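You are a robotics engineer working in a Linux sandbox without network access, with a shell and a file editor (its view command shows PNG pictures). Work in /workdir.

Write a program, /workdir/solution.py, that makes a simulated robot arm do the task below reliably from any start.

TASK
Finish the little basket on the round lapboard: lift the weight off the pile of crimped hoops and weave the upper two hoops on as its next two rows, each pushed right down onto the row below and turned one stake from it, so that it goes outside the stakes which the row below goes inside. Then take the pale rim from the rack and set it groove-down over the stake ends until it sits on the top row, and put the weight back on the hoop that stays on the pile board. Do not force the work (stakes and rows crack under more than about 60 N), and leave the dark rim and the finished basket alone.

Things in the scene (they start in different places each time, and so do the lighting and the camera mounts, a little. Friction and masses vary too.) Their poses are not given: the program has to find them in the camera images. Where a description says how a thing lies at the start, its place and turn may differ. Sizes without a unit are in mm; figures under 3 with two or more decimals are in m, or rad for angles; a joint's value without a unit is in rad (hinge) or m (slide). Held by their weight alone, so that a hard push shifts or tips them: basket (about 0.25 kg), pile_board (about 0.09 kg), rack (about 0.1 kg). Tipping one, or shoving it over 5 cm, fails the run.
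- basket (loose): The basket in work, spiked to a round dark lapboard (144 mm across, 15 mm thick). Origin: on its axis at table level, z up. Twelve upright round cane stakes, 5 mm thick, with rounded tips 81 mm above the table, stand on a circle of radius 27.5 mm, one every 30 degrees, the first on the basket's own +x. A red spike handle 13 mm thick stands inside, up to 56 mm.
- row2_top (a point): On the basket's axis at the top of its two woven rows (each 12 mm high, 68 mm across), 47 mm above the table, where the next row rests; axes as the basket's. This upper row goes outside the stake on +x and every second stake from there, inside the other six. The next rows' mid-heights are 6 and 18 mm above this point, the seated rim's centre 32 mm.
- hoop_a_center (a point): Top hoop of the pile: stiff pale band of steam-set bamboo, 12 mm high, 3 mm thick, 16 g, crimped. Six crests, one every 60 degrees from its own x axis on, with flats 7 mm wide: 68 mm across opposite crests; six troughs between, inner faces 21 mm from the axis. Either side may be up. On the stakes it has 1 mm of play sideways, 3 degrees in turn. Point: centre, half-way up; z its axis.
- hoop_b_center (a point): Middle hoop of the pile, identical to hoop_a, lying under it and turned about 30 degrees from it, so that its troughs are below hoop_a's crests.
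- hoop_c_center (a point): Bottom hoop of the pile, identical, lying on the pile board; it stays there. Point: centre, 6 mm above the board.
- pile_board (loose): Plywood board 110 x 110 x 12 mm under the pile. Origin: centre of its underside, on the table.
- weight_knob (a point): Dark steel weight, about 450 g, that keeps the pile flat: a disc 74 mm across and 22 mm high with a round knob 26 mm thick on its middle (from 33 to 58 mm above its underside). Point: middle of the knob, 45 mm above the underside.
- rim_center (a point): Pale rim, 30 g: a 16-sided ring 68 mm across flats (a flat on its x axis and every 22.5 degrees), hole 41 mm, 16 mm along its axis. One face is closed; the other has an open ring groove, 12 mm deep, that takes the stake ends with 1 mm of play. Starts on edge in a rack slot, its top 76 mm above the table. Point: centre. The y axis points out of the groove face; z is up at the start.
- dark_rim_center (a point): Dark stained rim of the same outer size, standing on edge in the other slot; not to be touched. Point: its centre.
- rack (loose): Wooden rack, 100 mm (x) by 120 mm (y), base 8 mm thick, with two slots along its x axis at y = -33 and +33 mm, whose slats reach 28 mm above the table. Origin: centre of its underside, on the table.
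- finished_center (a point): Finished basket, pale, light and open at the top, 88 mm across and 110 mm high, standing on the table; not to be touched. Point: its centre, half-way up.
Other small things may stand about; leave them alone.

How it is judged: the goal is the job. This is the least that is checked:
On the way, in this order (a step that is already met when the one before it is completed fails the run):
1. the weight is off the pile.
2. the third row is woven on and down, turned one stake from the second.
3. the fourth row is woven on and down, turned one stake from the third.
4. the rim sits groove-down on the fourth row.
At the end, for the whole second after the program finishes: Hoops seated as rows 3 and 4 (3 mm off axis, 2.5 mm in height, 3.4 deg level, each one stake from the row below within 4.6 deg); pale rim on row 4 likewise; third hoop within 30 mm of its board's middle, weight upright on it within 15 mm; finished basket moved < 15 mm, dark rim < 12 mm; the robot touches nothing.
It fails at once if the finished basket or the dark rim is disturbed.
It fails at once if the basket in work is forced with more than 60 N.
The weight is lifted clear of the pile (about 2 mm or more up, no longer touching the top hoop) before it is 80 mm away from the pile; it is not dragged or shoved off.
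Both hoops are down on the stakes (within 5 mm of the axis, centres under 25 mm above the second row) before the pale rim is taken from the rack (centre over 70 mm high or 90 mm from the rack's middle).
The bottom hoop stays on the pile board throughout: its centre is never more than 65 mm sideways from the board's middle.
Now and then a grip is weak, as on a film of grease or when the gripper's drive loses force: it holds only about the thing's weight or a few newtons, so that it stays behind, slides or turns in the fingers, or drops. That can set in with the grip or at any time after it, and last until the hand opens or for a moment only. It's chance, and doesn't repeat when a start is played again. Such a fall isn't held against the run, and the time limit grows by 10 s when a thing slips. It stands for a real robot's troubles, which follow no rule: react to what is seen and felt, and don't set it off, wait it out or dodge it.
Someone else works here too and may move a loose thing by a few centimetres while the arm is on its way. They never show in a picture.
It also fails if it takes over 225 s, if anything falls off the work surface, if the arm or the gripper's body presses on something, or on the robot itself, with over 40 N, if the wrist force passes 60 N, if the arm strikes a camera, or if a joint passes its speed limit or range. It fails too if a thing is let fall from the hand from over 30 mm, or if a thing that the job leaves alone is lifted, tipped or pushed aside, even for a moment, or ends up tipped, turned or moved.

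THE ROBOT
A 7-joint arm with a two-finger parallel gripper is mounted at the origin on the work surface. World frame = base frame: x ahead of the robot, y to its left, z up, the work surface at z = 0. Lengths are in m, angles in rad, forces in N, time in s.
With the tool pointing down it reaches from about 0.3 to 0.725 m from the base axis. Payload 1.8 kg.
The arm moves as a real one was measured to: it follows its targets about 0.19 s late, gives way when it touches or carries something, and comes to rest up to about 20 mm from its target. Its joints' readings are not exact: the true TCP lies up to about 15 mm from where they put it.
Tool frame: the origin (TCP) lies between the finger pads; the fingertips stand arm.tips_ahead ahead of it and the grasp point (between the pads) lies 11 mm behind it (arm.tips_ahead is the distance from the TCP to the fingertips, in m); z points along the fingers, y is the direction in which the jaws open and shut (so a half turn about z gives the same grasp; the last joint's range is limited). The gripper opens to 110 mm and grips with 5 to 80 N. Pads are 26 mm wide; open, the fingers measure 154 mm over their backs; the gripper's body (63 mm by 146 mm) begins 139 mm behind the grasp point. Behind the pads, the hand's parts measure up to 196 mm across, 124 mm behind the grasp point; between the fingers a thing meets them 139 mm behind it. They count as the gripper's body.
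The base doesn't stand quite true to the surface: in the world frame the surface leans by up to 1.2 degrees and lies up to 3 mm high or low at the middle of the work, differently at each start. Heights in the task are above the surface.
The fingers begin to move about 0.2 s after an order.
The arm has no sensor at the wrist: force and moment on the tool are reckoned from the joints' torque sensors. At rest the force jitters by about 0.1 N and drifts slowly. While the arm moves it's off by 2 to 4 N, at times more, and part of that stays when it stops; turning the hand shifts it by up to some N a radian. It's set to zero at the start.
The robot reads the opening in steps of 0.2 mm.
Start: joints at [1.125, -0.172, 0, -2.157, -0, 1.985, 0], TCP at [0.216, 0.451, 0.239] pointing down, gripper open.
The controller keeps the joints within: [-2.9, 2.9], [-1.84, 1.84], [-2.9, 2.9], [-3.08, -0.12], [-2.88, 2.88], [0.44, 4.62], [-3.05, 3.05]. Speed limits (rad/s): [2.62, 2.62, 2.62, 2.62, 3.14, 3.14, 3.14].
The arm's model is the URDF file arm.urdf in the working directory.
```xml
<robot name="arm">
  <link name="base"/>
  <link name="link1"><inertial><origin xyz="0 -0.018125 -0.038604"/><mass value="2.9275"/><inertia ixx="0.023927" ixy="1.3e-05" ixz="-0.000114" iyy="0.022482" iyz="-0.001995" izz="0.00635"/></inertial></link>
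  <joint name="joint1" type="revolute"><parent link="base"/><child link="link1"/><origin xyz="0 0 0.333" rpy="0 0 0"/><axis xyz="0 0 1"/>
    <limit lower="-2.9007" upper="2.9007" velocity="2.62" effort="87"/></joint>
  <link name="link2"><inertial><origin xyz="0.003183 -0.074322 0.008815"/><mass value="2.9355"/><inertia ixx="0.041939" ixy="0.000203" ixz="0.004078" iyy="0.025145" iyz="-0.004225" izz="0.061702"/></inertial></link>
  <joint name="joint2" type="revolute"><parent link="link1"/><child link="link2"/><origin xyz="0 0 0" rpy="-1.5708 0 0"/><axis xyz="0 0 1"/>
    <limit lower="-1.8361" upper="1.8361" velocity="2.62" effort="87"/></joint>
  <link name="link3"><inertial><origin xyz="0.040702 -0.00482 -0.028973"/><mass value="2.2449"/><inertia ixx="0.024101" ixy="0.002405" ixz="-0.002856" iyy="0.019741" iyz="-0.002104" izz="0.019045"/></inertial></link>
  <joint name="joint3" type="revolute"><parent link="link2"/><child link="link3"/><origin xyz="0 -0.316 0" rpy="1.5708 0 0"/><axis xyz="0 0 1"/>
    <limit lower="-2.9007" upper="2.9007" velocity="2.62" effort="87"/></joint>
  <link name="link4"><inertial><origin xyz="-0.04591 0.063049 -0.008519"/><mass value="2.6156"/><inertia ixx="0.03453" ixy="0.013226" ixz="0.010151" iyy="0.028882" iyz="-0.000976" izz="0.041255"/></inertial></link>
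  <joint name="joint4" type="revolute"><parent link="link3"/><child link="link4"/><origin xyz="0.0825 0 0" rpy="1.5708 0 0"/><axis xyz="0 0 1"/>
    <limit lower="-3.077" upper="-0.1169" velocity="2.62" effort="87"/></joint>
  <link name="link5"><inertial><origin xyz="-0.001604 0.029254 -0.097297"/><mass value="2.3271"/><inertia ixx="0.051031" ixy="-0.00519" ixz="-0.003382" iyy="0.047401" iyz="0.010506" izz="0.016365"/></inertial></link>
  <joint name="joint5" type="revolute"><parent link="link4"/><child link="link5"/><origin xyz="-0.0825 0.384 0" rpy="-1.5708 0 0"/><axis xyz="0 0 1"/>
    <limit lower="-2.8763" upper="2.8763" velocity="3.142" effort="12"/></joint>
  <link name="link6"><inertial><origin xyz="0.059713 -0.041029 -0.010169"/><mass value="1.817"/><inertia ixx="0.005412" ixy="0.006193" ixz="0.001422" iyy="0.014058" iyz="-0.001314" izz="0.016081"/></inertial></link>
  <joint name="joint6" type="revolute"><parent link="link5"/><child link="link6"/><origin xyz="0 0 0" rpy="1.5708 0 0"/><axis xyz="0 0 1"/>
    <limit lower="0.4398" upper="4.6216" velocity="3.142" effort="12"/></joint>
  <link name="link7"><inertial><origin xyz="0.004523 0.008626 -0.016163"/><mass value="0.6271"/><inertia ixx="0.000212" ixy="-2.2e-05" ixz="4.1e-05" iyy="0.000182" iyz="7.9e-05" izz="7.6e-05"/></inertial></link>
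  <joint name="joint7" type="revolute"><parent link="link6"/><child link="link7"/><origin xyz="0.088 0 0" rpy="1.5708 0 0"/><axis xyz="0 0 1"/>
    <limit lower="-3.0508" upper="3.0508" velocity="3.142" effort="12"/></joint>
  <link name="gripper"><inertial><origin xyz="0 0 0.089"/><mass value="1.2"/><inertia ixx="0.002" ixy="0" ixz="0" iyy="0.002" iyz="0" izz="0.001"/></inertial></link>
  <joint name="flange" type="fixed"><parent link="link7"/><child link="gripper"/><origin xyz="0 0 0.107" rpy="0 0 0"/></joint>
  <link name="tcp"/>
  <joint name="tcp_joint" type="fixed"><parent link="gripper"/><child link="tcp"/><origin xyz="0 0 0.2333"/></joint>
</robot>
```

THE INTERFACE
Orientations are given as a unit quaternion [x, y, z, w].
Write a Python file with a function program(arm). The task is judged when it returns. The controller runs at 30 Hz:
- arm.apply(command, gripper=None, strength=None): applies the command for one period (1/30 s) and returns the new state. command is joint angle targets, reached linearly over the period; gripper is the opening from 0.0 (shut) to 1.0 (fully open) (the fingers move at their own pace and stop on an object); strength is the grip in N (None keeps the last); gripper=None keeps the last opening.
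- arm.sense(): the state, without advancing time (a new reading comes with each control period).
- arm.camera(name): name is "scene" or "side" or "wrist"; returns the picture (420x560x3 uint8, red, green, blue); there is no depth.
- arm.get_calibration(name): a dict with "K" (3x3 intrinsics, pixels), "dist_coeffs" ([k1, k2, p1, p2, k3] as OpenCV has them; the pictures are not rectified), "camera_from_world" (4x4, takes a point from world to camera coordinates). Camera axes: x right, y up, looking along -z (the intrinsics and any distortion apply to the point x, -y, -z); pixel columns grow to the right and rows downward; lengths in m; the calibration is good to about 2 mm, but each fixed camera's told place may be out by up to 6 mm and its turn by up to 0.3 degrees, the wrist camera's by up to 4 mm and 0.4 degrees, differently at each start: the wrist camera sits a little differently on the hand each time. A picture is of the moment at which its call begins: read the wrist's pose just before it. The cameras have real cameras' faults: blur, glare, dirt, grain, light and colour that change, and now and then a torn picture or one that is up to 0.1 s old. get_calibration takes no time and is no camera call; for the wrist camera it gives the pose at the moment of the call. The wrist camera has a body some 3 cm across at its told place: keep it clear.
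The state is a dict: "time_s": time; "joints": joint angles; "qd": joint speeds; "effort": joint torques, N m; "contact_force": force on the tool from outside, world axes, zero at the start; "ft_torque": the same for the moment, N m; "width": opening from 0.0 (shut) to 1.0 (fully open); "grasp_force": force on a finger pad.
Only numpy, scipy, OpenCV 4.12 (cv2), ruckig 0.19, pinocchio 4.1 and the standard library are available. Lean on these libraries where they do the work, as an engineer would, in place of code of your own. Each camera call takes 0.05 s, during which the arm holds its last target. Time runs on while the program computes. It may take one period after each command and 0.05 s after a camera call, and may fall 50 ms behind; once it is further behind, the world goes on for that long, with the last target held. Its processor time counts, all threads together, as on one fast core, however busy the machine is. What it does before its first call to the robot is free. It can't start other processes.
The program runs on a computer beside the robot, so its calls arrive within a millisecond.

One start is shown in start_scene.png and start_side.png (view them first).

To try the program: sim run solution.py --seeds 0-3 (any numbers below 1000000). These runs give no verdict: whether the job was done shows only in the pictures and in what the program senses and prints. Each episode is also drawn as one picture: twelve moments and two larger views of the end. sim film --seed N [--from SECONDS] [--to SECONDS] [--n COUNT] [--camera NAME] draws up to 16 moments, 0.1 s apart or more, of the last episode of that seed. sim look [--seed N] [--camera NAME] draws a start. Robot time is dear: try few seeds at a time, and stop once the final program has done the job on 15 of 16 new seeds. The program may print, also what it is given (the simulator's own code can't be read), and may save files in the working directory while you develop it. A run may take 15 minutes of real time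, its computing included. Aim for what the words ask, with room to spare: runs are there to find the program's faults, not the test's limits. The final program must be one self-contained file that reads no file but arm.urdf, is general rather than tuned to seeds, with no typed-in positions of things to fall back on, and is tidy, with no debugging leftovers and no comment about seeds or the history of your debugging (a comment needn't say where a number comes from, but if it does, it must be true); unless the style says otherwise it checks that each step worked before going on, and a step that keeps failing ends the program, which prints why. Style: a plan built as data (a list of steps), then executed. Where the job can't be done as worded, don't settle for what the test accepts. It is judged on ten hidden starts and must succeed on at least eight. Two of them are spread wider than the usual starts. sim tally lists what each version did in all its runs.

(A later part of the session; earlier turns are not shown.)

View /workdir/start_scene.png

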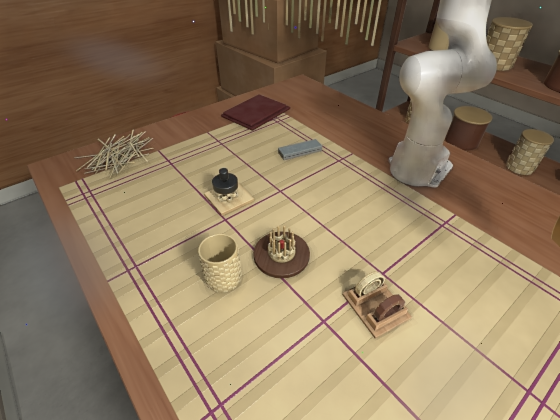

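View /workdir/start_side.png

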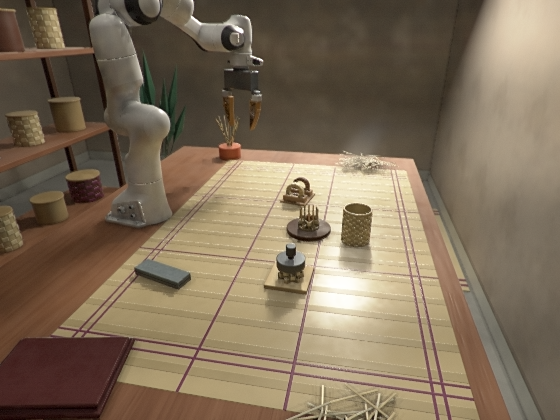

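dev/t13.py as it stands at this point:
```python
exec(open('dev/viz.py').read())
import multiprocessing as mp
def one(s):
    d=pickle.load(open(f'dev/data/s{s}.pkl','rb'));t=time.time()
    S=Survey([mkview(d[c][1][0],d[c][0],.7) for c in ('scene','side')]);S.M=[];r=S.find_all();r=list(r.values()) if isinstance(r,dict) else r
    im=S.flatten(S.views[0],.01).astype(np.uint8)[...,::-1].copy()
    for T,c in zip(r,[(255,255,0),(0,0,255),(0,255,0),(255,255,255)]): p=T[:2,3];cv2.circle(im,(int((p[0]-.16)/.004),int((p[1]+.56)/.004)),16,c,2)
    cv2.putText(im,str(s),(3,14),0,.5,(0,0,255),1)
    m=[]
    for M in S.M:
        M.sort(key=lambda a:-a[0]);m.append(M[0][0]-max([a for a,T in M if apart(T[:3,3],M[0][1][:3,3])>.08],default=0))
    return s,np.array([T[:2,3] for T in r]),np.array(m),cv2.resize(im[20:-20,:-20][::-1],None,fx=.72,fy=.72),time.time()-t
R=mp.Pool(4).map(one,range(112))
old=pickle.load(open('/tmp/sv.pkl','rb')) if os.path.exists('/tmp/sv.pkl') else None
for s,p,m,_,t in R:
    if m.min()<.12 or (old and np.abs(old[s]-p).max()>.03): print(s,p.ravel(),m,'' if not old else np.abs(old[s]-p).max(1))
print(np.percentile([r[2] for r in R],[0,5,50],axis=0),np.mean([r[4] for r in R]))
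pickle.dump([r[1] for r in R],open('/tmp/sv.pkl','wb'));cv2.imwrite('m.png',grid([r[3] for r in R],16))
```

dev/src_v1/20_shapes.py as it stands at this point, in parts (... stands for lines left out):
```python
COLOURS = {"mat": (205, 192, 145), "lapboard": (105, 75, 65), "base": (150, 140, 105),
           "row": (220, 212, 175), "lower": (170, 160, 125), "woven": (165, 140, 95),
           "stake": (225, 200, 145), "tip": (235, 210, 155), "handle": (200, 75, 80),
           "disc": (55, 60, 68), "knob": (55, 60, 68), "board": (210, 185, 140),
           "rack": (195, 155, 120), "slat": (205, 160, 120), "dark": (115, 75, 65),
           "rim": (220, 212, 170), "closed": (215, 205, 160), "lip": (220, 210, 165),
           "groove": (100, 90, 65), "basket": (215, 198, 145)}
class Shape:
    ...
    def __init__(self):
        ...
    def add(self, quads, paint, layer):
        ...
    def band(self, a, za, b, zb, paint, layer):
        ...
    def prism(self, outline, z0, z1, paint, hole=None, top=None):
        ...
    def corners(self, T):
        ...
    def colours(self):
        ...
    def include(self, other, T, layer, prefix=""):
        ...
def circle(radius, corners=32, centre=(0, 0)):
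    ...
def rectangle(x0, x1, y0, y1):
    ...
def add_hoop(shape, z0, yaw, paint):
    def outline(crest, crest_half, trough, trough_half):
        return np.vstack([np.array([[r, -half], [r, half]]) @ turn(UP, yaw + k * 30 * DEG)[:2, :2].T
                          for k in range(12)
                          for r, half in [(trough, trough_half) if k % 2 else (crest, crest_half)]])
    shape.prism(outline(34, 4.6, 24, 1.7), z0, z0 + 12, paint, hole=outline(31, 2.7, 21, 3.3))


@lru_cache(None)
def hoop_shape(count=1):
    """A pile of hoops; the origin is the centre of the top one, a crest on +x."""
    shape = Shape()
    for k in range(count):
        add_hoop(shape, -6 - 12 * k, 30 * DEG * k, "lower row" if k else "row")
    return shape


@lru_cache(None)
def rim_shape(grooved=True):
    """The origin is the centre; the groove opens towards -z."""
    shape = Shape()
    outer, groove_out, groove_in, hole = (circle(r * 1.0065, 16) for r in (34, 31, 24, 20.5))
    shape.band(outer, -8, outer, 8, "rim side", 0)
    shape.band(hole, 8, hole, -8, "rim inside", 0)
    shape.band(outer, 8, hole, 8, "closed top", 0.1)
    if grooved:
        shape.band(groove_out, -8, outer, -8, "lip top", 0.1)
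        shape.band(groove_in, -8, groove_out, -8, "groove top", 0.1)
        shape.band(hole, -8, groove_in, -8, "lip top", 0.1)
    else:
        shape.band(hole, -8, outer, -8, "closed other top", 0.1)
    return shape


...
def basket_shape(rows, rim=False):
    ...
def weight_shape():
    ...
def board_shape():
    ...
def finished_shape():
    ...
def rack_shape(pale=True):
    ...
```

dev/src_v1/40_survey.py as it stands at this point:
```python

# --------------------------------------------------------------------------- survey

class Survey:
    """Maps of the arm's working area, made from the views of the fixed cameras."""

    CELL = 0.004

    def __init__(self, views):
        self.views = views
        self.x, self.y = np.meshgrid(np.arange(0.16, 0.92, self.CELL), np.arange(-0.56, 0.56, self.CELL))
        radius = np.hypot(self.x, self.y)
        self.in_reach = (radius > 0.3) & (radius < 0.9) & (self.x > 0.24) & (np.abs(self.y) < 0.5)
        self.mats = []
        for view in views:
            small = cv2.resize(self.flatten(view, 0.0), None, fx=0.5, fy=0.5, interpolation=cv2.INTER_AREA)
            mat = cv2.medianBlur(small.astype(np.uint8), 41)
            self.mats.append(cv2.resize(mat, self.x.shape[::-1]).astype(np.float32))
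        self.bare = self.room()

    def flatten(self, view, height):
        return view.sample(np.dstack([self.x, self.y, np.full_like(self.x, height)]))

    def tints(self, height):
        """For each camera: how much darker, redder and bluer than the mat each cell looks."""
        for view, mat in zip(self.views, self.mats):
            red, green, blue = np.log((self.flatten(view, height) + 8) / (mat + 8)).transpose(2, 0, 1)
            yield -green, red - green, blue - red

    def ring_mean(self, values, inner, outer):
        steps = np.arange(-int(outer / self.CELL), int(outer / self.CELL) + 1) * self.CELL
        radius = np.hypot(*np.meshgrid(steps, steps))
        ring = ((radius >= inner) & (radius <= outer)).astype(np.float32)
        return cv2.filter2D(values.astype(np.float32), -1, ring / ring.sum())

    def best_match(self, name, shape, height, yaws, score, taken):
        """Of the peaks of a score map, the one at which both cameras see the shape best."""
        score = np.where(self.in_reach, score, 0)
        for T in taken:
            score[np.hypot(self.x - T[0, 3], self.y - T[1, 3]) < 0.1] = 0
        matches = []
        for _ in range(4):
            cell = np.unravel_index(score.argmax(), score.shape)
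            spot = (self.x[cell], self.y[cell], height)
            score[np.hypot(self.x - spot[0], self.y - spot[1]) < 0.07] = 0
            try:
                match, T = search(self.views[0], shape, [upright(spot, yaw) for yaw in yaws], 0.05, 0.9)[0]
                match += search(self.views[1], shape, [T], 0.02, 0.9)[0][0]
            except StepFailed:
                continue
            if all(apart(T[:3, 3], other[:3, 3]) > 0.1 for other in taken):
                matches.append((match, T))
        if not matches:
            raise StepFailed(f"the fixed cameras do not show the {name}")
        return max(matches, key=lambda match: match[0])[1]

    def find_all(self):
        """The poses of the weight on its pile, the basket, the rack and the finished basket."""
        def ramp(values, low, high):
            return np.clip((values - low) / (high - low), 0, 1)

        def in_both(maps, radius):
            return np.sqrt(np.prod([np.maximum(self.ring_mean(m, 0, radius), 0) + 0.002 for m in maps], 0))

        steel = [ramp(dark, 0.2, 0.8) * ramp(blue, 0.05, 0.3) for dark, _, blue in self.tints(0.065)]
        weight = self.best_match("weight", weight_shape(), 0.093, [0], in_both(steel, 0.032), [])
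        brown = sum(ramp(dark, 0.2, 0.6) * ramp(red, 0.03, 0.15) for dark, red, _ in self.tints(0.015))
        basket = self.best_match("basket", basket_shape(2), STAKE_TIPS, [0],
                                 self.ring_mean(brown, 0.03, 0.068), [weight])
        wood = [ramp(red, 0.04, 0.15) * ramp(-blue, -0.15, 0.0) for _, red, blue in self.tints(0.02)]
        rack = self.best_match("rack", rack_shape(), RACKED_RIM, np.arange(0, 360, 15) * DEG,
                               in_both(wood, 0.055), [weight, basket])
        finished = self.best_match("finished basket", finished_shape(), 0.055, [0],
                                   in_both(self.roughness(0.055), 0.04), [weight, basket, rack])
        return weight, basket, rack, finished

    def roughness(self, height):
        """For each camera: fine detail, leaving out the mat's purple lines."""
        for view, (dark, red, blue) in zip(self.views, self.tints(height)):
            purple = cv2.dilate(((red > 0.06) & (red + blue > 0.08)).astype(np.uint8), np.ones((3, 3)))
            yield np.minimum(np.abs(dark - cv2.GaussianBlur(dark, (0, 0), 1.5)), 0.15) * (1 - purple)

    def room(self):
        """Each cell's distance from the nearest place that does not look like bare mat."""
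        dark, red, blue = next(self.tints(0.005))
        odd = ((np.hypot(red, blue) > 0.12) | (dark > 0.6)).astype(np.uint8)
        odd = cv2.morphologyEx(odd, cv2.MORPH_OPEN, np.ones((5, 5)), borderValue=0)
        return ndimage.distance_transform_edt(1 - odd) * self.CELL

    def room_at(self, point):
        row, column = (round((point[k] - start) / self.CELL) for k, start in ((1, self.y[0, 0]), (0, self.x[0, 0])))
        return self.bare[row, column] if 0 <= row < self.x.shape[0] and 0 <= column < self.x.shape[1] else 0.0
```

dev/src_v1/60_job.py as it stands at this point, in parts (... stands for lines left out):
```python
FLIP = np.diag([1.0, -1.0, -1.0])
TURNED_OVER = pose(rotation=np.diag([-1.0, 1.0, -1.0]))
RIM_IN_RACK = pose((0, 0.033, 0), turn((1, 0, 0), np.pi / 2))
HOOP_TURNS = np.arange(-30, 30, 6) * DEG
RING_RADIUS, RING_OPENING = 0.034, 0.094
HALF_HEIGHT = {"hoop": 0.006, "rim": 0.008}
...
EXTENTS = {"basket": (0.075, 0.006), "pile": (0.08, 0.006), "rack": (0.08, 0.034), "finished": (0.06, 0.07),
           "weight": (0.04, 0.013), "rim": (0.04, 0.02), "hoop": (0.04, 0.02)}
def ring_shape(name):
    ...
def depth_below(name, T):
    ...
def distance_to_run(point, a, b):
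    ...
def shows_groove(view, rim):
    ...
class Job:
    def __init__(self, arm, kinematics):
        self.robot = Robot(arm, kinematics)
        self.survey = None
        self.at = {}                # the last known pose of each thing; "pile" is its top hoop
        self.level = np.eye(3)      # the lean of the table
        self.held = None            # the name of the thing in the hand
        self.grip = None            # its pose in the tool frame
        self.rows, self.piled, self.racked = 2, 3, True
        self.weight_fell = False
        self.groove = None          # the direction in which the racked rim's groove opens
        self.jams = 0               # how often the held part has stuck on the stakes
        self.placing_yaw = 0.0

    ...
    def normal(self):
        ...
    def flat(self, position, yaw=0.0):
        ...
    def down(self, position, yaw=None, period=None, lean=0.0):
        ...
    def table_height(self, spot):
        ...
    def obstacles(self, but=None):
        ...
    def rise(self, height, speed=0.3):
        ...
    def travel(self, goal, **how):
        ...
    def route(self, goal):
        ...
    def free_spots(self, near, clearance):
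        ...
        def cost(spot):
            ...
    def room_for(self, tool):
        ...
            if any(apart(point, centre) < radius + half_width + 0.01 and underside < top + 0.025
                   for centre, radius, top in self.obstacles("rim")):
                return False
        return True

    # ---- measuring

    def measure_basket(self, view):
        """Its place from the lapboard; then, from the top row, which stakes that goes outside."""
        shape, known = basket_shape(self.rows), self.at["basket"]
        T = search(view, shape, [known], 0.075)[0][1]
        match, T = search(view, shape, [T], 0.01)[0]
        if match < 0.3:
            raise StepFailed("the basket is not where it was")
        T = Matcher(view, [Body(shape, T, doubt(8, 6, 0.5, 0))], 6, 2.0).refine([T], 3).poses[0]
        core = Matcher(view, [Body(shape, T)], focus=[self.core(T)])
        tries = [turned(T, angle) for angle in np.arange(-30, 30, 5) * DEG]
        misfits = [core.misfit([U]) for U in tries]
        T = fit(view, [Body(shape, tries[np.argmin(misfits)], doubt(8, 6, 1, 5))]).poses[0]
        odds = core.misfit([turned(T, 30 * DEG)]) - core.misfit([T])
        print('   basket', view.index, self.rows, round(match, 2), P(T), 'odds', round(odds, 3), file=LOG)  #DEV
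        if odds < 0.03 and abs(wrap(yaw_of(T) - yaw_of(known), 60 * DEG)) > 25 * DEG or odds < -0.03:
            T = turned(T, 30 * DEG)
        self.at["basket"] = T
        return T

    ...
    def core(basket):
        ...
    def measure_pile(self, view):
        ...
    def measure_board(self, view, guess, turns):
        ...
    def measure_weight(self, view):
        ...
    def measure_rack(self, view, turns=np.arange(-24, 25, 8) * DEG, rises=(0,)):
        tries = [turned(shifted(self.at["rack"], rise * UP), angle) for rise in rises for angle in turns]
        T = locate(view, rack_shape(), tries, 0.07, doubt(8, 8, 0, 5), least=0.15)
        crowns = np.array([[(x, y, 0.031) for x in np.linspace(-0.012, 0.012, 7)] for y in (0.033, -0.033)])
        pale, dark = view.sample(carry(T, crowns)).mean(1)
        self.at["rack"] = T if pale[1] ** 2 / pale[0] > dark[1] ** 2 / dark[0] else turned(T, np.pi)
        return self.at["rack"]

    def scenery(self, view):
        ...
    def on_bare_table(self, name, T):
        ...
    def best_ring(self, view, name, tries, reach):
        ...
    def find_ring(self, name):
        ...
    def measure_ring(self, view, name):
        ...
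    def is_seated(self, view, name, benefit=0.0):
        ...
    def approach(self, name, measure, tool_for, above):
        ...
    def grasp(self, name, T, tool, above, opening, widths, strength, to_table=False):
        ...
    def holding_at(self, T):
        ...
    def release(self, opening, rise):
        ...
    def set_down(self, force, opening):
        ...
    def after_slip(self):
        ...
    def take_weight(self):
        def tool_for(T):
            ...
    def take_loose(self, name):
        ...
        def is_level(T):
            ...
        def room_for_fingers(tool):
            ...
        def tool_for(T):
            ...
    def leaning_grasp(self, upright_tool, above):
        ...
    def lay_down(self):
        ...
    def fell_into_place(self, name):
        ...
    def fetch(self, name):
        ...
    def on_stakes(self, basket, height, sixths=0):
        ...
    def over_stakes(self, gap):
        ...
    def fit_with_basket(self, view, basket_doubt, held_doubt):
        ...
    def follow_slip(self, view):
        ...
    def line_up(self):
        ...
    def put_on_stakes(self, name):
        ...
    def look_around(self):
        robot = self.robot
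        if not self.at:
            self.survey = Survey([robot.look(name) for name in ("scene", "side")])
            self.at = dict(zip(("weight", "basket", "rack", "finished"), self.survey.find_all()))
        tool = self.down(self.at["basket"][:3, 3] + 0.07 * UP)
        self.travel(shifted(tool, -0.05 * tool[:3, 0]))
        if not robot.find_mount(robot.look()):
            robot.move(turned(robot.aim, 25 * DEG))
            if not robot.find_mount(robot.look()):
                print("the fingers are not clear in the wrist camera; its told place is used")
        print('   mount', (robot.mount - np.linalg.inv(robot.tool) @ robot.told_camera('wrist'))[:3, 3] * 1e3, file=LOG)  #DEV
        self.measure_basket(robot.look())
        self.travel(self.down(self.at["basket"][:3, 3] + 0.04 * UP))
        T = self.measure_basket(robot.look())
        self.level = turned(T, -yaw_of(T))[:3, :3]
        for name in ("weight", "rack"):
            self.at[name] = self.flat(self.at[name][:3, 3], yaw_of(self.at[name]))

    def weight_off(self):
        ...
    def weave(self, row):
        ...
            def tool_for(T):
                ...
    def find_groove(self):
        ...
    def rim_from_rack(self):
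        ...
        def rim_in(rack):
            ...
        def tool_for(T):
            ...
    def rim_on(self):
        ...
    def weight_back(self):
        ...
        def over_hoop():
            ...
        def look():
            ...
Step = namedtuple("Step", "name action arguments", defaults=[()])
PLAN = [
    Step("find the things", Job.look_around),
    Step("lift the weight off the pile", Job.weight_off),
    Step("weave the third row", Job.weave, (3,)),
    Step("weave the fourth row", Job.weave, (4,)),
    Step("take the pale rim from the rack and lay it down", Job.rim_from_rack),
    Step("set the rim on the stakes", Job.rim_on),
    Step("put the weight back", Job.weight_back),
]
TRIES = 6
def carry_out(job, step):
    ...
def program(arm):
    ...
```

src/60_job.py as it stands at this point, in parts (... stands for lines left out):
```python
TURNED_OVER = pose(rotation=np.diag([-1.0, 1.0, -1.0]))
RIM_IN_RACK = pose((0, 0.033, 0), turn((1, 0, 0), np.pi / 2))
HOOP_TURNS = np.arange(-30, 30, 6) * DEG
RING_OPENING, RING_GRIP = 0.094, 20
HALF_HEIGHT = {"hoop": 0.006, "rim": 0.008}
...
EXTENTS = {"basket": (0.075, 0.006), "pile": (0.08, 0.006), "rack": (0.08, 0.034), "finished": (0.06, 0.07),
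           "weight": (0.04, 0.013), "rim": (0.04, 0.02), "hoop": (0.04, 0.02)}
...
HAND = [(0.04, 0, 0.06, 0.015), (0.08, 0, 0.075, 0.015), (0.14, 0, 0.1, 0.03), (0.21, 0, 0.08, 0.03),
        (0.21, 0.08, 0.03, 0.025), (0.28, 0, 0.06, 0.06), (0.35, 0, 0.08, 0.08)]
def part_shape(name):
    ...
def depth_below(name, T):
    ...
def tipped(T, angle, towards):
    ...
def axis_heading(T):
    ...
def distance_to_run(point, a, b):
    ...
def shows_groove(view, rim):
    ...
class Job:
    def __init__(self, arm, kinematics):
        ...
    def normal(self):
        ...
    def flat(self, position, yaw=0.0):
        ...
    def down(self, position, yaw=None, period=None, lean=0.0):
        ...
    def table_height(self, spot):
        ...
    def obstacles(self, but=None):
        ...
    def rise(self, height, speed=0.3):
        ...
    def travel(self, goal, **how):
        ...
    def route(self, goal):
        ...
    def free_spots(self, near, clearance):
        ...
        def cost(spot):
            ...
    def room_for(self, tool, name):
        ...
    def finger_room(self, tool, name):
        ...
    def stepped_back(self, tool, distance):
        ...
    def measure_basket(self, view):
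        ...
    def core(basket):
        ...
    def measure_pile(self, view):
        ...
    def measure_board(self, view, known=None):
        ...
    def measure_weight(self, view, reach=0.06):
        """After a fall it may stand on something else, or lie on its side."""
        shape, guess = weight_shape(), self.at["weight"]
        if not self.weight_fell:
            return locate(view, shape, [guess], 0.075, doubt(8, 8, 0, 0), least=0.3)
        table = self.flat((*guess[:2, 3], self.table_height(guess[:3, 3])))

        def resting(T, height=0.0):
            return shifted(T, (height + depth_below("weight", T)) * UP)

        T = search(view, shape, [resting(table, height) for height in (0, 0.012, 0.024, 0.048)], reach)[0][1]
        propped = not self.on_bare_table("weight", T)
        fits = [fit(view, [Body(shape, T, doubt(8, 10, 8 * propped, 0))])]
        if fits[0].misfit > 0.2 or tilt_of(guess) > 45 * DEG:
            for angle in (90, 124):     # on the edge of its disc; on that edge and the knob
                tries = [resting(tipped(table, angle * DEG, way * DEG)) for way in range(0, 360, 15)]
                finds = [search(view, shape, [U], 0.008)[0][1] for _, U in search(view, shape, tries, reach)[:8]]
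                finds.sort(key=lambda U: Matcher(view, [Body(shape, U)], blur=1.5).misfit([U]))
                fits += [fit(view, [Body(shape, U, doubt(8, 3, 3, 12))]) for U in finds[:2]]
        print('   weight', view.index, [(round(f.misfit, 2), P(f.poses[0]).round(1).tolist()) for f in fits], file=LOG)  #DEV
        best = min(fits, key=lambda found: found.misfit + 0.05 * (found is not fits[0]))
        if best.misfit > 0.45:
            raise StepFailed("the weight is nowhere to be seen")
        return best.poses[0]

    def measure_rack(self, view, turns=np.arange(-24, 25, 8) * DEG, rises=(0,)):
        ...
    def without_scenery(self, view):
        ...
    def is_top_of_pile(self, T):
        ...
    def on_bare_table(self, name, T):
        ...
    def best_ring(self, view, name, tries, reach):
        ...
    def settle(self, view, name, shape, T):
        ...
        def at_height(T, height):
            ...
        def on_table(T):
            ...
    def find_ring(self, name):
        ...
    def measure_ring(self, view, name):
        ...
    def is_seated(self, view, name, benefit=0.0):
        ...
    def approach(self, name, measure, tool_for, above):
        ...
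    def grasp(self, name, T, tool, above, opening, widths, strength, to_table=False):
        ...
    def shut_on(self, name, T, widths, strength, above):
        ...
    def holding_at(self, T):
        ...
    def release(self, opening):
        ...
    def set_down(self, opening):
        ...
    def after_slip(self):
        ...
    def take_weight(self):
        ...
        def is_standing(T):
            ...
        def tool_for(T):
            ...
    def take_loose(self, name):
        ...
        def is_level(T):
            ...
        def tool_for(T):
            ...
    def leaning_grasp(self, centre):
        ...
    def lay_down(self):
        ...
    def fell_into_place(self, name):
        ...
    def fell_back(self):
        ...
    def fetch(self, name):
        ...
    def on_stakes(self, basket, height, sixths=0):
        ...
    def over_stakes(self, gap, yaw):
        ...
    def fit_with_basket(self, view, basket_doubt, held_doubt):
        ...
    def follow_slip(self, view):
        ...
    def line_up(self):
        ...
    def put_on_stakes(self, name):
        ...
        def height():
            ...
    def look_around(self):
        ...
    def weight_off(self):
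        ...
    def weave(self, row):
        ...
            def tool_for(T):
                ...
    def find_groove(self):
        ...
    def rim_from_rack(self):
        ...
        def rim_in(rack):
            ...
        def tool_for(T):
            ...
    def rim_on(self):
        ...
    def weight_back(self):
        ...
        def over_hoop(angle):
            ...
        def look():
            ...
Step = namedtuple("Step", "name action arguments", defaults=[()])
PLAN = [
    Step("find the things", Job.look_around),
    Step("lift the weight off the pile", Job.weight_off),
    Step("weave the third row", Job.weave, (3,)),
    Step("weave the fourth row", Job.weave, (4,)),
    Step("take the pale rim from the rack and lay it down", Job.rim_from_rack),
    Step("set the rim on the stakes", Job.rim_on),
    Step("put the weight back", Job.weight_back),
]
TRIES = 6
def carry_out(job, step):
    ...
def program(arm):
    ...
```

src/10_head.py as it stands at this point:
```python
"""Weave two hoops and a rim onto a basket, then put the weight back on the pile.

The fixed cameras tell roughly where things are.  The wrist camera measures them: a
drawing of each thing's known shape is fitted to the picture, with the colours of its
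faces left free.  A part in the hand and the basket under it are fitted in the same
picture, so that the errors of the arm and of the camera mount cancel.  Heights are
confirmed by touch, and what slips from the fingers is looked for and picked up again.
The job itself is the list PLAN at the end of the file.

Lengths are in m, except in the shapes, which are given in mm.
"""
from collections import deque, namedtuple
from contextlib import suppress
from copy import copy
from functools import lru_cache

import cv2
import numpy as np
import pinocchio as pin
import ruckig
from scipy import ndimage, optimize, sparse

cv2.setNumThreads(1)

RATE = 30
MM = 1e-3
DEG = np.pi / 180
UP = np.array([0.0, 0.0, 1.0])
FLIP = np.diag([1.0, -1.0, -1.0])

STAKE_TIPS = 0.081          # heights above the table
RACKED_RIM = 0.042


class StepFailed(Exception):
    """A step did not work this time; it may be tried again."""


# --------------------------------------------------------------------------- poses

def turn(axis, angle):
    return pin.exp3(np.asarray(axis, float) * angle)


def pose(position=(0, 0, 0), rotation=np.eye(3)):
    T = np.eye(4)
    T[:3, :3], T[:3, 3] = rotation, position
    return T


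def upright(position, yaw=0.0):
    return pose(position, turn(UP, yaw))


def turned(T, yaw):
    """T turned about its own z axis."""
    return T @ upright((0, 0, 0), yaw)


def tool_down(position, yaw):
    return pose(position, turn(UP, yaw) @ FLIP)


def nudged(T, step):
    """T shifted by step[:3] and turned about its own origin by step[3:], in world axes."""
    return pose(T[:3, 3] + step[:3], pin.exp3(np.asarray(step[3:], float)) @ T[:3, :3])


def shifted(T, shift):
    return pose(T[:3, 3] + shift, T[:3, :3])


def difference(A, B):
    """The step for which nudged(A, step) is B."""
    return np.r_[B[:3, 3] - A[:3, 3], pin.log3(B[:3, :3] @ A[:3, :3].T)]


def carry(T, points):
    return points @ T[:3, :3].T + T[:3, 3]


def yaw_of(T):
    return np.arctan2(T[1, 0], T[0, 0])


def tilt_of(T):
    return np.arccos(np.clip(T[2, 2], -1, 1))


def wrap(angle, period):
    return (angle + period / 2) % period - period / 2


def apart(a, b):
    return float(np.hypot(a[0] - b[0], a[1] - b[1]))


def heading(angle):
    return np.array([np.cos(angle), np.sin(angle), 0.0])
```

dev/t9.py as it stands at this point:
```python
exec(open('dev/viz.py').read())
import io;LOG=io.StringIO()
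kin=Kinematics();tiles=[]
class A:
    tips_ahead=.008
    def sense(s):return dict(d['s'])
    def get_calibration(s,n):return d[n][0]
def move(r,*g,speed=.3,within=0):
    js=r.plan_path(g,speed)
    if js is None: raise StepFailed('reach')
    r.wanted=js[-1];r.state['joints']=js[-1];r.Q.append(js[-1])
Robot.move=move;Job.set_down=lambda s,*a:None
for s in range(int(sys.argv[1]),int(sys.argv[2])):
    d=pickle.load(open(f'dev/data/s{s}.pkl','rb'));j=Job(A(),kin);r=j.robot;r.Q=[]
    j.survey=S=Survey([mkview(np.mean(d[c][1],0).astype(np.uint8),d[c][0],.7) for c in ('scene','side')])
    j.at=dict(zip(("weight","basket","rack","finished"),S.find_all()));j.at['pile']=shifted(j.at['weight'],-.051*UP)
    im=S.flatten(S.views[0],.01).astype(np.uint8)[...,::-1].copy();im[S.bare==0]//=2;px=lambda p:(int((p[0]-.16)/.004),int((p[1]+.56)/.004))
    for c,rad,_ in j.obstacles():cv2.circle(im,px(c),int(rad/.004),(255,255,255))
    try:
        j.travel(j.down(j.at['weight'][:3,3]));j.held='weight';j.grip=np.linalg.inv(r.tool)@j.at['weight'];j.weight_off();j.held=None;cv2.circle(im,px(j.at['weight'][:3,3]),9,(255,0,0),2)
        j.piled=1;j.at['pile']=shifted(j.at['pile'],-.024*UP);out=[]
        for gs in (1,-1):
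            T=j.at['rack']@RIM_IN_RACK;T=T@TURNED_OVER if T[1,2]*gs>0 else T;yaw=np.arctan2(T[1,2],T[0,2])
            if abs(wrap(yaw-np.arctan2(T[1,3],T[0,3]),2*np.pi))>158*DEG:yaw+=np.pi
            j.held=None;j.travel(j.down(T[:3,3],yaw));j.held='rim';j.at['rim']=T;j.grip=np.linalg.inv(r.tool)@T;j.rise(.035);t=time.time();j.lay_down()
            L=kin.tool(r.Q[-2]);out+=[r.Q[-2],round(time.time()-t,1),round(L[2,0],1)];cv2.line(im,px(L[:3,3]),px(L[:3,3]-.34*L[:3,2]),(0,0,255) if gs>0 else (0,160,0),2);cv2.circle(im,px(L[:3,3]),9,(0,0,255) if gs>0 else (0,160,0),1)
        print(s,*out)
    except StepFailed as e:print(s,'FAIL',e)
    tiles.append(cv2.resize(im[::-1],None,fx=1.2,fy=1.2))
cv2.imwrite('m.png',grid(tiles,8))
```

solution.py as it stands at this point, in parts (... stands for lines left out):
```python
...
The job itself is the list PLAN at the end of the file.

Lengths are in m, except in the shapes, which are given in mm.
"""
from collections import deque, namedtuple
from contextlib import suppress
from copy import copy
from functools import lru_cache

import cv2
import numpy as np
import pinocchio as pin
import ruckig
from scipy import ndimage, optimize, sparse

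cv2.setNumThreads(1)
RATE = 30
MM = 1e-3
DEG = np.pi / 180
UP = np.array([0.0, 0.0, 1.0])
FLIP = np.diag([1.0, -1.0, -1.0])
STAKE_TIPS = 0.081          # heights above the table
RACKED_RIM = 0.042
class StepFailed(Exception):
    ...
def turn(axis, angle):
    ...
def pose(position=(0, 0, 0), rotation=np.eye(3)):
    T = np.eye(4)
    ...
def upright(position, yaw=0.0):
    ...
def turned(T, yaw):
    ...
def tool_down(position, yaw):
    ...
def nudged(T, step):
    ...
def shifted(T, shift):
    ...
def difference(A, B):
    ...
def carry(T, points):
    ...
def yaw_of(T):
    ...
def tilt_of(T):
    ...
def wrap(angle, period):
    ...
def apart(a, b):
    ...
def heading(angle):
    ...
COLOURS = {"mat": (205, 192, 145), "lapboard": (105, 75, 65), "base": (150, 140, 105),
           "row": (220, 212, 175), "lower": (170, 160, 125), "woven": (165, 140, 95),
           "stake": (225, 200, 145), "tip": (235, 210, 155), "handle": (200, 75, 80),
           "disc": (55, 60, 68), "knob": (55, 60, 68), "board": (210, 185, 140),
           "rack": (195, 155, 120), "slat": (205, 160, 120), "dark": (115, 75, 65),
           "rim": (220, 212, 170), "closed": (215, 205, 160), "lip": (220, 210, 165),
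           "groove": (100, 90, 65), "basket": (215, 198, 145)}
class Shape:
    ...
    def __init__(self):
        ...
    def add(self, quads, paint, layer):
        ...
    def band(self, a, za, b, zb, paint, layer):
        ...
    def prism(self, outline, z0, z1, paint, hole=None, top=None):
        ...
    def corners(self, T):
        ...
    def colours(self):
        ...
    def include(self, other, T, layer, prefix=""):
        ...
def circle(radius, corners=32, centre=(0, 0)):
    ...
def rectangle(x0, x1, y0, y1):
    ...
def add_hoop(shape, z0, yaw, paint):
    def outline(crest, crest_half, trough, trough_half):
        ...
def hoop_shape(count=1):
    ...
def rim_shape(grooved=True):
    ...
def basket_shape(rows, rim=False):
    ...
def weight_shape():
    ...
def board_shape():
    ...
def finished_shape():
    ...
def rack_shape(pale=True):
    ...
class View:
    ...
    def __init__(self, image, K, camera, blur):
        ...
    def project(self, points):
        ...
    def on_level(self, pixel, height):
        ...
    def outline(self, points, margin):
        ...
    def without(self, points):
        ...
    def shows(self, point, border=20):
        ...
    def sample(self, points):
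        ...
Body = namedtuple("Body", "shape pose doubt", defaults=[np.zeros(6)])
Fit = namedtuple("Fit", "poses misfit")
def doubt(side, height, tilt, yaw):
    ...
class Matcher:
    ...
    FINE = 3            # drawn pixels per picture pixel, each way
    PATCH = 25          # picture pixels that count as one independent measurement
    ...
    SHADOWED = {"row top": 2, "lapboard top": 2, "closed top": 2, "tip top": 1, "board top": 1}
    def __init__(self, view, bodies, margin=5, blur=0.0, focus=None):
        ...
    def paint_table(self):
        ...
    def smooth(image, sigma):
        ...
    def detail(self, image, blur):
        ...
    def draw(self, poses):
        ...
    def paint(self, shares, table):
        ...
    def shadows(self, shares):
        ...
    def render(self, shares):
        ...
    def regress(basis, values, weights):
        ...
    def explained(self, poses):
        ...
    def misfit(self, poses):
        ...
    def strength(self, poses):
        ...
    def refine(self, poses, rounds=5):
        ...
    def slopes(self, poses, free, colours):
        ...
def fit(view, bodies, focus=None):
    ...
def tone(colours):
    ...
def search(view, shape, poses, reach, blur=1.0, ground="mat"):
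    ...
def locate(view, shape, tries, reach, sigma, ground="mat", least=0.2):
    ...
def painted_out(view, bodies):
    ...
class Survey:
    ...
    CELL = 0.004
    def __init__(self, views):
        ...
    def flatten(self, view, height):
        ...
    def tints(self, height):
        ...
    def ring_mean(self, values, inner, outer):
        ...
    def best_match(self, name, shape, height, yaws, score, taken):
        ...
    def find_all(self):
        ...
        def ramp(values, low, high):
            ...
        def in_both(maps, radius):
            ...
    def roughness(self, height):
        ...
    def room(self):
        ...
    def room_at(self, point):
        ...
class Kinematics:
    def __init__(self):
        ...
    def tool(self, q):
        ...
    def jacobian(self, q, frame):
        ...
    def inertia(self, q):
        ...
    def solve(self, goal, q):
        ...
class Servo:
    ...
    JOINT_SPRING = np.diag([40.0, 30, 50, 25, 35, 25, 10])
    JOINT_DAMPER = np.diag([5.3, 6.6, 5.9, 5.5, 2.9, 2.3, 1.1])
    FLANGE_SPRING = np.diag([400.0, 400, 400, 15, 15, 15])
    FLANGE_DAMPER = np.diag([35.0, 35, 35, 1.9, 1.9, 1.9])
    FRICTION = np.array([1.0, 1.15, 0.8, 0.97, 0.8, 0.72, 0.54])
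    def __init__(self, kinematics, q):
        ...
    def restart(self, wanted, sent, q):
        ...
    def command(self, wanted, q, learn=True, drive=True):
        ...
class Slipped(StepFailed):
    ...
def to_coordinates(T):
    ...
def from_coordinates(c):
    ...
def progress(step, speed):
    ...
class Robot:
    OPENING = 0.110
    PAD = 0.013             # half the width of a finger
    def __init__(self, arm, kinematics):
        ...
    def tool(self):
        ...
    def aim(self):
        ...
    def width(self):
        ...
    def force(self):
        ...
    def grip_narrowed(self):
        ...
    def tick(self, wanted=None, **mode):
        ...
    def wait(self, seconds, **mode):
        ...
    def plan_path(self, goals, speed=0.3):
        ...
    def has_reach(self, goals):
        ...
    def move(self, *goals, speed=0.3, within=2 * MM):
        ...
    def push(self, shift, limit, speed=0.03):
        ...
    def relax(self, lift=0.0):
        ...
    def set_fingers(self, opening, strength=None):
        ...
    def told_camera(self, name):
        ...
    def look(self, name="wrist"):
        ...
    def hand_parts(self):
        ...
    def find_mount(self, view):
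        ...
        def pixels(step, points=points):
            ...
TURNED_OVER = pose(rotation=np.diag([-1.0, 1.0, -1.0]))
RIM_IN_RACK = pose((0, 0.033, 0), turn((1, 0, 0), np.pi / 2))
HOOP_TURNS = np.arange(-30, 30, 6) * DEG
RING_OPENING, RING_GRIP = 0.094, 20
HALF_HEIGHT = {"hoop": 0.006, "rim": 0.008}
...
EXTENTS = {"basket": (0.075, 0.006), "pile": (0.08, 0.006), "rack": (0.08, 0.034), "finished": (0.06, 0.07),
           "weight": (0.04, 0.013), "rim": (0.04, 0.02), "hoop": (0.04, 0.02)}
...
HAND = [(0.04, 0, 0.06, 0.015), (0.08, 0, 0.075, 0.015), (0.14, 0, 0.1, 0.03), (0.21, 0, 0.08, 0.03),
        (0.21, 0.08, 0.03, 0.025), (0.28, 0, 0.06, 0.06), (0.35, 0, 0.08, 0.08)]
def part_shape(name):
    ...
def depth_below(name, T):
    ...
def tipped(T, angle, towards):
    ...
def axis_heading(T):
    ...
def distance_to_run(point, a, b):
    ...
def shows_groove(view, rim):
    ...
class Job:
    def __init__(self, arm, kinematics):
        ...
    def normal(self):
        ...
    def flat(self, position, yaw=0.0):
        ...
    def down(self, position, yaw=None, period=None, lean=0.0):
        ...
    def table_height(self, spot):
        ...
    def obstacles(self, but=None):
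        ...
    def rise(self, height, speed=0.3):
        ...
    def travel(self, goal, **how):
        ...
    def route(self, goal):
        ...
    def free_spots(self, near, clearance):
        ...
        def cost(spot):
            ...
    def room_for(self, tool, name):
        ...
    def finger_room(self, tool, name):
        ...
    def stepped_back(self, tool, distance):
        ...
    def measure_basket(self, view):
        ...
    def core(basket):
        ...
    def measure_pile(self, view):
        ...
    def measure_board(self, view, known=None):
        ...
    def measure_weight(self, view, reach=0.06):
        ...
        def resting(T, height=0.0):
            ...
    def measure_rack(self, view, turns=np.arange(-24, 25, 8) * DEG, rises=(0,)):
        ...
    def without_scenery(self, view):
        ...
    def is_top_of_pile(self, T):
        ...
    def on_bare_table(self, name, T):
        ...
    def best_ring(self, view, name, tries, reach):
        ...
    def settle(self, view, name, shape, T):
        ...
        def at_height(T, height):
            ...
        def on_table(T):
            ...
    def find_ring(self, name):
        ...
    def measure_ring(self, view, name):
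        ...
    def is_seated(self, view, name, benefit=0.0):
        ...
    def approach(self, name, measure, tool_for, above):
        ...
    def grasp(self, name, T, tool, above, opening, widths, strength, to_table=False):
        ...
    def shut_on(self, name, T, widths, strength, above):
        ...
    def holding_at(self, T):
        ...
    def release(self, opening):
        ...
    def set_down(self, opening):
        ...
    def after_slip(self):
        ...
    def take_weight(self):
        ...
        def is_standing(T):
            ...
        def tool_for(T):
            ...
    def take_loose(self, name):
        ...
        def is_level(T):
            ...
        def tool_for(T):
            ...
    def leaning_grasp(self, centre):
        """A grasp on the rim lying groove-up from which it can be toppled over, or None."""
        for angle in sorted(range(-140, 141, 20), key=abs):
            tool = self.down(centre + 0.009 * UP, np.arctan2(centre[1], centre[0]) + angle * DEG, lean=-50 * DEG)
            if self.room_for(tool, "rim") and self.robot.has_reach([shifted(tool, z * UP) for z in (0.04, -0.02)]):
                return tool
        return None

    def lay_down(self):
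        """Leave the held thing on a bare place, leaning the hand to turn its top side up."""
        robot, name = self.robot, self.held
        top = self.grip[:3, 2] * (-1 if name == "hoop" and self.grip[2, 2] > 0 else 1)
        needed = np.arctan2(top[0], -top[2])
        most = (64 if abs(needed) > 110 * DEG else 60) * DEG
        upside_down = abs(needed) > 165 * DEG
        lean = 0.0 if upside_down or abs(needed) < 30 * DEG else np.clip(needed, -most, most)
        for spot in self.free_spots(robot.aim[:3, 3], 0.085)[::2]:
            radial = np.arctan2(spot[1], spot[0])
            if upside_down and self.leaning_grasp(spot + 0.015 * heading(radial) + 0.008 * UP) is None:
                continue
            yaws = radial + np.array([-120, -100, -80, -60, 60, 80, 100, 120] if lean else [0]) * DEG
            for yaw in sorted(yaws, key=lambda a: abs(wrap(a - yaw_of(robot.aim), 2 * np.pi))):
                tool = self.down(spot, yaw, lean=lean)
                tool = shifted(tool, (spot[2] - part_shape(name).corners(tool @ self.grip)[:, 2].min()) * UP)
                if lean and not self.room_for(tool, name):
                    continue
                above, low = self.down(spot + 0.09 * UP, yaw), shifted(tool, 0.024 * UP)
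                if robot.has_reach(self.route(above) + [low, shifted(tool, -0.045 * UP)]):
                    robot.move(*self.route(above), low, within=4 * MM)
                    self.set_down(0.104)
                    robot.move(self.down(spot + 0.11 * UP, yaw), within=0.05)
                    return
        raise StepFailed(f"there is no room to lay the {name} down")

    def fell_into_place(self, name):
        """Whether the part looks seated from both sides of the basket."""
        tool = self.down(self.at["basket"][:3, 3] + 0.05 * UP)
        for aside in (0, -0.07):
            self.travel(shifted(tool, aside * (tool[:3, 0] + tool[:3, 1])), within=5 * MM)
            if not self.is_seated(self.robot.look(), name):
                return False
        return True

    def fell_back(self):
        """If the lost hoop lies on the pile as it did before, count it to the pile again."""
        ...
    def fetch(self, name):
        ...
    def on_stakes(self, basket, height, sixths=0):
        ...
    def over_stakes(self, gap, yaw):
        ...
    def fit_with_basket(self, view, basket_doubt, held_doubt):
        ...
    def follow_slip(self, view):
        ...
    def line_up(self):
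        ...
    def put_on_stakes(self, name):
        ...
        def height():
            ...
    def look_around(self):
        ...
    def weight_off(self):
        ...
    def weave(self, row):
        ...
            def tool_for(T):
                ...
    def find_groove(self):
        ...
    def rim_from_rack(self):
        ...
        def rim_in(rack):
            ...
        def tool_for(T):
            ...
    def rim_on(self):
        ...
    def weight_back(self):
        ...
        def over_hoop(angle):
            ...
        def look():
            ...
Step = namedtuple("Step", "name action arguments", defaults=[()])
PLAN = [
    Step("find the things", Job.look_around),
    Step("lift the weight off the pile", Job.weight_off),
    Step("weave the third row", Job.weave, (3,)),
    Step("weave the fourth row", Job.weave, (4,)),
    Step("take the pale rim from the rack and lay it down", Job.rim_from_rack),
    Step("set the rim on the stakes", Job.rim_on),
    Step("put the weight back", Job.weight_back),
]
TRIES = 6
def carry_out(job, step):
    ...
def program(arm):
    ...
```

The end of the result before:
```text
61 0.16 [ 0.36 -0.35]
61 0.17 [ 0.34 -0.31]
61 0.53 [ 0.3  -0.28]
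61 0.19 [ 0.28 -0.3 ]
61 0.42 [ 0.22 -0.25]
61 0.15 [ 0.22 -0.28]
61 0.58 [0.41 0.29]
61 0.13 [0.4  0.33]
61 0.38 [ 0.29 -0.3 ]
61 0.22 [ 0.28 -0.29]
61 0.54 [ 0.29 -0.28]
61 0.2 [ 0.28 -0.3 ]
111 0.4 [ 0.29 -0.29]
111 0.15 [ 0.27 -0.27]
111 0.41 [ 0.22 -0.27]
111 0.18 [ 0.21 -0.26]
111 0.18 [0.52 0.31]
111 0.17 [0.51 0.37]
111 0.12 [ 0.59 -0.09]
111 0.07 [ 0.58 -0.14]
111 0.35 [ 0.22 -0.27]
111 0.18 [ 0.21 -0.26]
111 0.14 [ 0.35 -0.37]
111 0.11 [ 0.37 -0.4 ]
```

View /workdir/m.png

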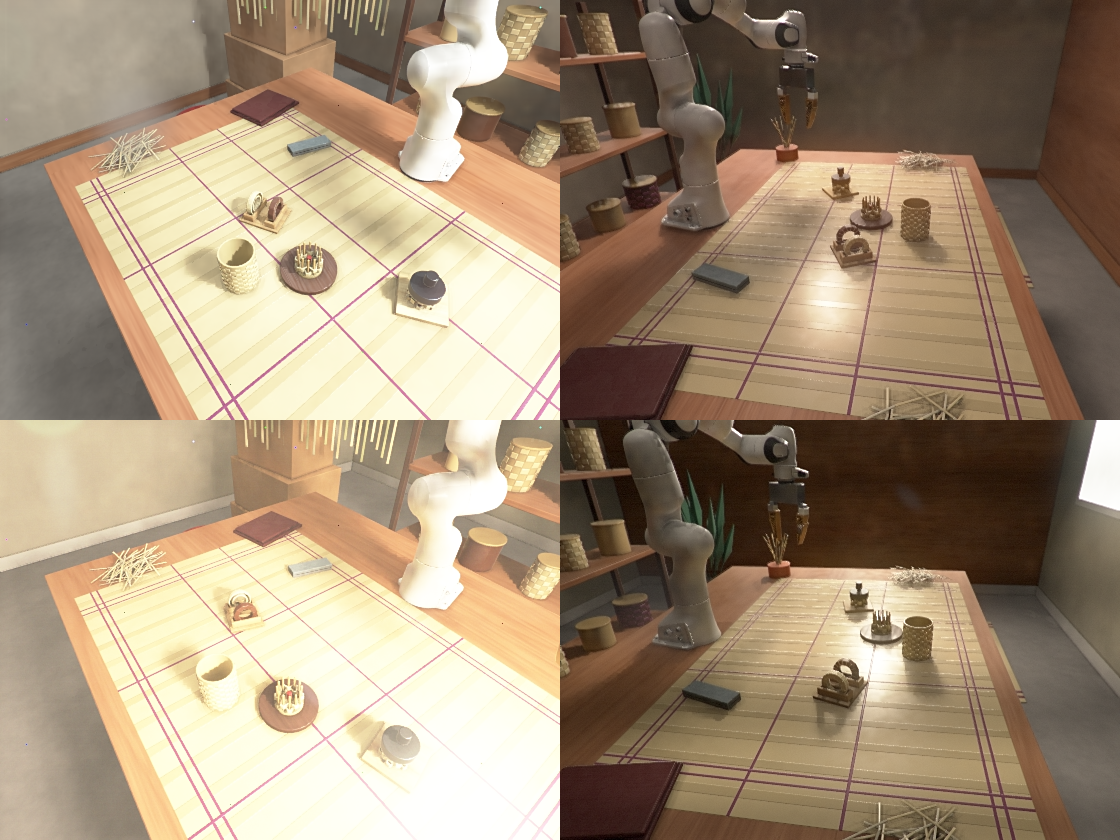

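```bash
cd /workdir; python - <<'E'
def edit(p):
    global s,P_;P_=p;s=open(p).read()
def save(): open(P_,'w').write(s)
def rep(a,b,n=1):
    global s
    assert s.count(a)==n,(a,s.count(a));s=s.replace(a,b)
edit('src/20_shapes.py')
rep('''@lru_cache(None)
def finished_shape''','''@lru_cache(None)
def stack_shape():
    """The weight on the pile on its board, with the weight's origin."""
    shape = Shape()
    for part, height in ((board_shape(), -81), (hoop_shape(3), -51), (weight_shape(), 0)):
        shape.include(part, pose((0, 0, height * MM)), 0)
        shape.layers[-len(part.layers):] = part.layers + height
    return shape


@lru_cache(None)
def finished_shape''');save()
edit('src/40_survey.py')
rep('''ramp(dark, 0.2, 0.8) * ramp(blue, 0.05, 0.3) for''','''ramp(dark, 0.15, 0.6) * (0.3 + ramp(blue, 0.05, 0.3)) for''')
rep('''self.best_match("weight", weight_shape(), 0.093, [0], in_both(steel, 0.032), [])''','''self.best_match("weight", stack_shape(), 0.093, np.arange(0, 90, 15) * DEG,
                                 in_both(steel, 0.032), [])''');save()
E
python dev/t13.py
```

```text
26 [ 0.4   0.35  0.45  0.04  0.42 -0.22  0.71  0.05] [0.66 0.95 1.28 0.09] [0. 0. 0. 0.]
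61 [ 0.41  0.29  0.56  0.07  0.53 -0.15  0.7  -0.01] [0.27 0.63 1.17 0.5 ] [0.57 0.   0.   0.  ]
111 [ 0.52  0.31  0.62  0.08  0.54 -0.26  0.73 -0.02] [0.   0.47 0.47 0.59] [0.61 0.   0.   0.  ]
[[0.   0.31 0.27 0.09]
 [0.44 0.42 0.44 0.19]
 [0.86 0.77 1.08 0.47]] 1.2019462031977517
```

```bash
cd /workdir; python - <<'E'
def edit(p):
    global s,P_;P_=p;s=open(p).read()
def save(): open(P_,'w').write(s)
def rep(a,b,n=1):
    global s
    assert s.count(a)==n,(a,s.count(a));s=s.replace(a,b)
edit('src/40_survey.py')
rep('''        self.bare = self.room()
''','''        self.bare = self.room()
        self.ruled_out = deque(maxlen=2)    # (name, pose) of finds that did not bear a closer look
''')
rep('''        for T in taken:
            score[''','''        taken = taken + [T for thing, T in self.ruled_out if thing == name]
        for T in taken:
            score[''')
rep('self.best_match("finished basket",','self.best_match("finished",')
rep('f"the fixed cameras do not show the {name}"','f"the fixed cameras do not show this thing: {name}"')
rep('return weight, basket, rack, finished','return {"weight": weight, "basket": basket, "rack": rack, "finished": finished}')
save()
edit('src/60_job.py')
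rep('''        self.level = np.eye(3) ''','''        self.confirmed = set()      # the surveyed things that the wrist camera has seen
        self.level = np.eye(3) ''')
rep('''    def measure_basket(self, view):''','''    def adopt_survey(self):
        for name, T in self.survey.find_all().items():
            if name not in self.confirmed:
                self.at[name] = self.flat(T[:3, 3], yaw_of(T))

    @contextmanager
    def sighting(self, name):
        """If the wrist camera's first look does not find the thing, take the survey's next best guess."""
        try:
            yield
        except StepFailed:
            if name not in self.confirmed:
                self.survey.ruled_out.append((name, self.at[name]))
                self.adopt_survey()
            raise
        self.confirmed.add(name)

    def measure_basket(self, view):''')
rep('''        if match < 0.3:
            raise StepFailed("the basket is not where it was")
''','''        with self.sighting("basket"):
            if match < 0.3:
                raise StepFailed("the basket is not where it was")
''')
rep('''            return locate(view, shape, [guess], 0.075, doubt(8, 8, 0, 0), least=0.3)''','''            with self.sighting("weight"):
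                return locate(view, shape, [guess], 0.075, doubt(8, 8, 0, 0), least=0.4)''')
rep('''        T = locate(view, rack_shape(), tries, 0.07, doubt(8, 8, 0, 5), least=0.15)''','''        with self.sighting("rack"):
            T = locate(view, rack_shape(), tries, 0.07, doubt(8, 8, 0, 5), least=0.18)''')
rep('''            self.at = dict(zip(("weight", "basket", "rack", "finished"), self.survey.find_all()))''','''            self.adopt_survey()''')
save()
edit('src/10_head.py');rep('import suppress','import contextmanager, suppress');save()
edit('dev/t9.py');rep('dict(zip(("weight","basket","rack","finished"),S.find_all()))','S.find_all()');save()
E
grep -h "locate.*weight_shape\|locate.*rack_shape" dev/data/r*.txt | awk '{print $3,$5,$6}' | sed 's/[][(),]//g' | sort -k1,1 -k2,2n | awk '{c[$1]++; if(c[$1]<6)print}'; python dev/t9.py 0 112 | awk '/FAIL/{print} {n++} END{print n}'; python dev/t9.py 45 46
```

```text
'rack_shape' 0.19 0.48
'rack_shape' 0.21 0.46
'rack_shape' 0.24 0.47
'rack_shape' 0.26 0.45
'rack_shape' 0.33 0.4
'weight_shape' 0.57 0.29
'weight_shape' 0.59 0.18
'weight_shape' 0.62 0.27
'weight_shape' 0.62 0.27
'weight_shape' 0.69 0.13
45 FAIL there is no room to lay the rim down
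112
45 FAIL there is no room to lay the rim down
```

```bash
cd /workdir; sed 's/^for s in range/import collections;C=collections.Counter();_rf=Job.room_for;_hr=Robot.has_reach\ndef rf(s,*a):\n    r=_rf(s,*a);C["room",r]+=1;return r\ndef hr(s,g):\n    r=_hr(s,g);js=s.plan_path(g);C["reach",r,js is None, s.plan_path(g[:-2]) is None]+=1;return r\nJob.room_for=rf;Robot.has_reach=hr\nfor s in range/' dev/t9.py > /tmp/t9b.py; echo 'print(C,r.wanted,P(r.aim),len(j.free_spots(r.aim[:3,3],.085)),{k:v[:3,3] for k,v in j.at.items()})' >> /tmp/t9b.py; python /tmp/t9b.py 45 46
```

```text
45 FAIL there is no room to lay the rim down
Counter({('room', False): 566, ('room', True): 74, ('reach', False, True, False): 53, ('reach', np.False_, False, False): 21}) [-0.63  0.2  -0.   -2.14 -0.    2.34  0.42] [ 456.5  -332.58   76.99    0.     -0.    -60.  ] 159 {'weight': array([0.29, 0.24, 0.04]), 'basket': array([0.55, 0.08, 0.08]), 'rack': array([ 0.44, -0.3 ,  0.04]), 'finished': array([0.7 , 0.1 , 0.06]), 'pile': array([0.43, 0.34, 0.02]), 'rim': array([ 0.46, -0.33,  0.04])}
```

```bash
cd /workdir; python - <<'E'
p='src/60_job.py';s=open(p).read()
def between(a,b,new):
    global s
    i=s.index(a);j=s.index(b,i);s=s[:i]+new+s[j:]
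between('    def lay_down','    def fell_into_place','''    def lay_down(self):
        """Leave the held thing on a bare place, leaning the hand to turn its top side up.
        It is let go with its lower edge on the table, and tips the rest of the way."""
        robot, name = self.robot, self.held
        top = self.grip[:3, 2] * (-1 if name == "hoop" and self.grip[2, 2] > 0 else 1)
        needed = np.arctan2(top[0], -top[2])
        upside_down = abs(needed) > 165 * DEG
        if upside_down or abs(needed) < 30 * DEG:
            leans = [0.0]
        else:
            limits = (64, 58) if abs(needed) > 110 * DEG else (60, 50, 40)
            leans = [np.clip(needed, -limit * DEG, limit * DEG) for limit in limits]
        for lean, spot in product(leans, self.free_spots(robot.aim[:3, 3], 0.085)[::2]):
            radial = np.arctan2(spot[1], spot[0])
            if upside_down and self.leaning_grasp(spot + 0.015 * heading(radial) + 0.008 * UP) is None:
                continue
            yaws = radial + np.array([-120, -100, -80, -60, 60, 80, 100, 120] if lean else [0]) * DEG
            for yaw in sorted(yaws, key=lambda a: abs(wrap(a - yaw_of(robot.aim), 2 * np.pi))):
                tool = self.down(spot, yaw, lean=lean)
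                tool = shifted(tool, (spot[2] - part_shape(name).corners(tool @ self.grip)[:, 2].min()) * UP)
                if lean and not self.room_for(tool, name):
                    continue
                above, low = self.down(spot + 0.09 * UP, yaw), shifted(tool, 0.024 * UP)
                if robot.has_reach(self.route(above) + [low, shifted(tool, -0.045 * UP)]):
                    print('   lay', spot * 1e3, round(yaw / DEG), round(lean / DEG), file=LOG)  #DEV
                    robot.move(*self.route(above), low, within=4 * MM)
                    self.set_down(0.104)
                    robot.move(self.down(spot + 0.11 * UP, yaw), within=0.05)
                    return
        raise StepFailed(f"there is no room to lay the {name} down")

''')
open(p,'w').write(s)
p='src/10_head.py';s=open(p).read();s=s.replace('from functools import lru_cache\n','from functools import lru_cache\nfrom itertools import product\n');open(p,'w').write(s)
E
python dev/t9.py 40 112 | sed 's/\[[^]]*\]//g' | awk '$2>0.6||$4>0.6||/FAIL/||$3<0.85'; (python dev/mc.py 200 300 & python dev/mc.py 300 400 & python dev/mc.py 400 500; wait)
cat src/*.py | grep -v '#DEV' > solution.py; awk 'length>120{print FILENAME":"FNR": "length}' solution.py; python -m pyflakes solution.py
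```

```text
40  1.2 0.9  1.4 0.9
45  1.1 0.8  1.2 0.8
74  1.6 0.9  1.8 0.9
97  0.1 -0.9  0.1 0.9
0 [[55.1  57.97 61.34 62.67]
 [-2.07 -1.69 -1.19 -1.17]
 [-2.93 -2.75 -2.49 -2.43]]
0 [[55.23 58.5  61.08 67.6 ]
 [-2.12 -1.67 -1.19 -1.13]
 [-2.92 -2.76 -2.51 -2.26]]
0 [[55.   58.05 61.74 65.27]
 [-2.16 -1.74 -1.23 -1.19]
 [-2.93 -2.8  -2.57 -2.43]]
```

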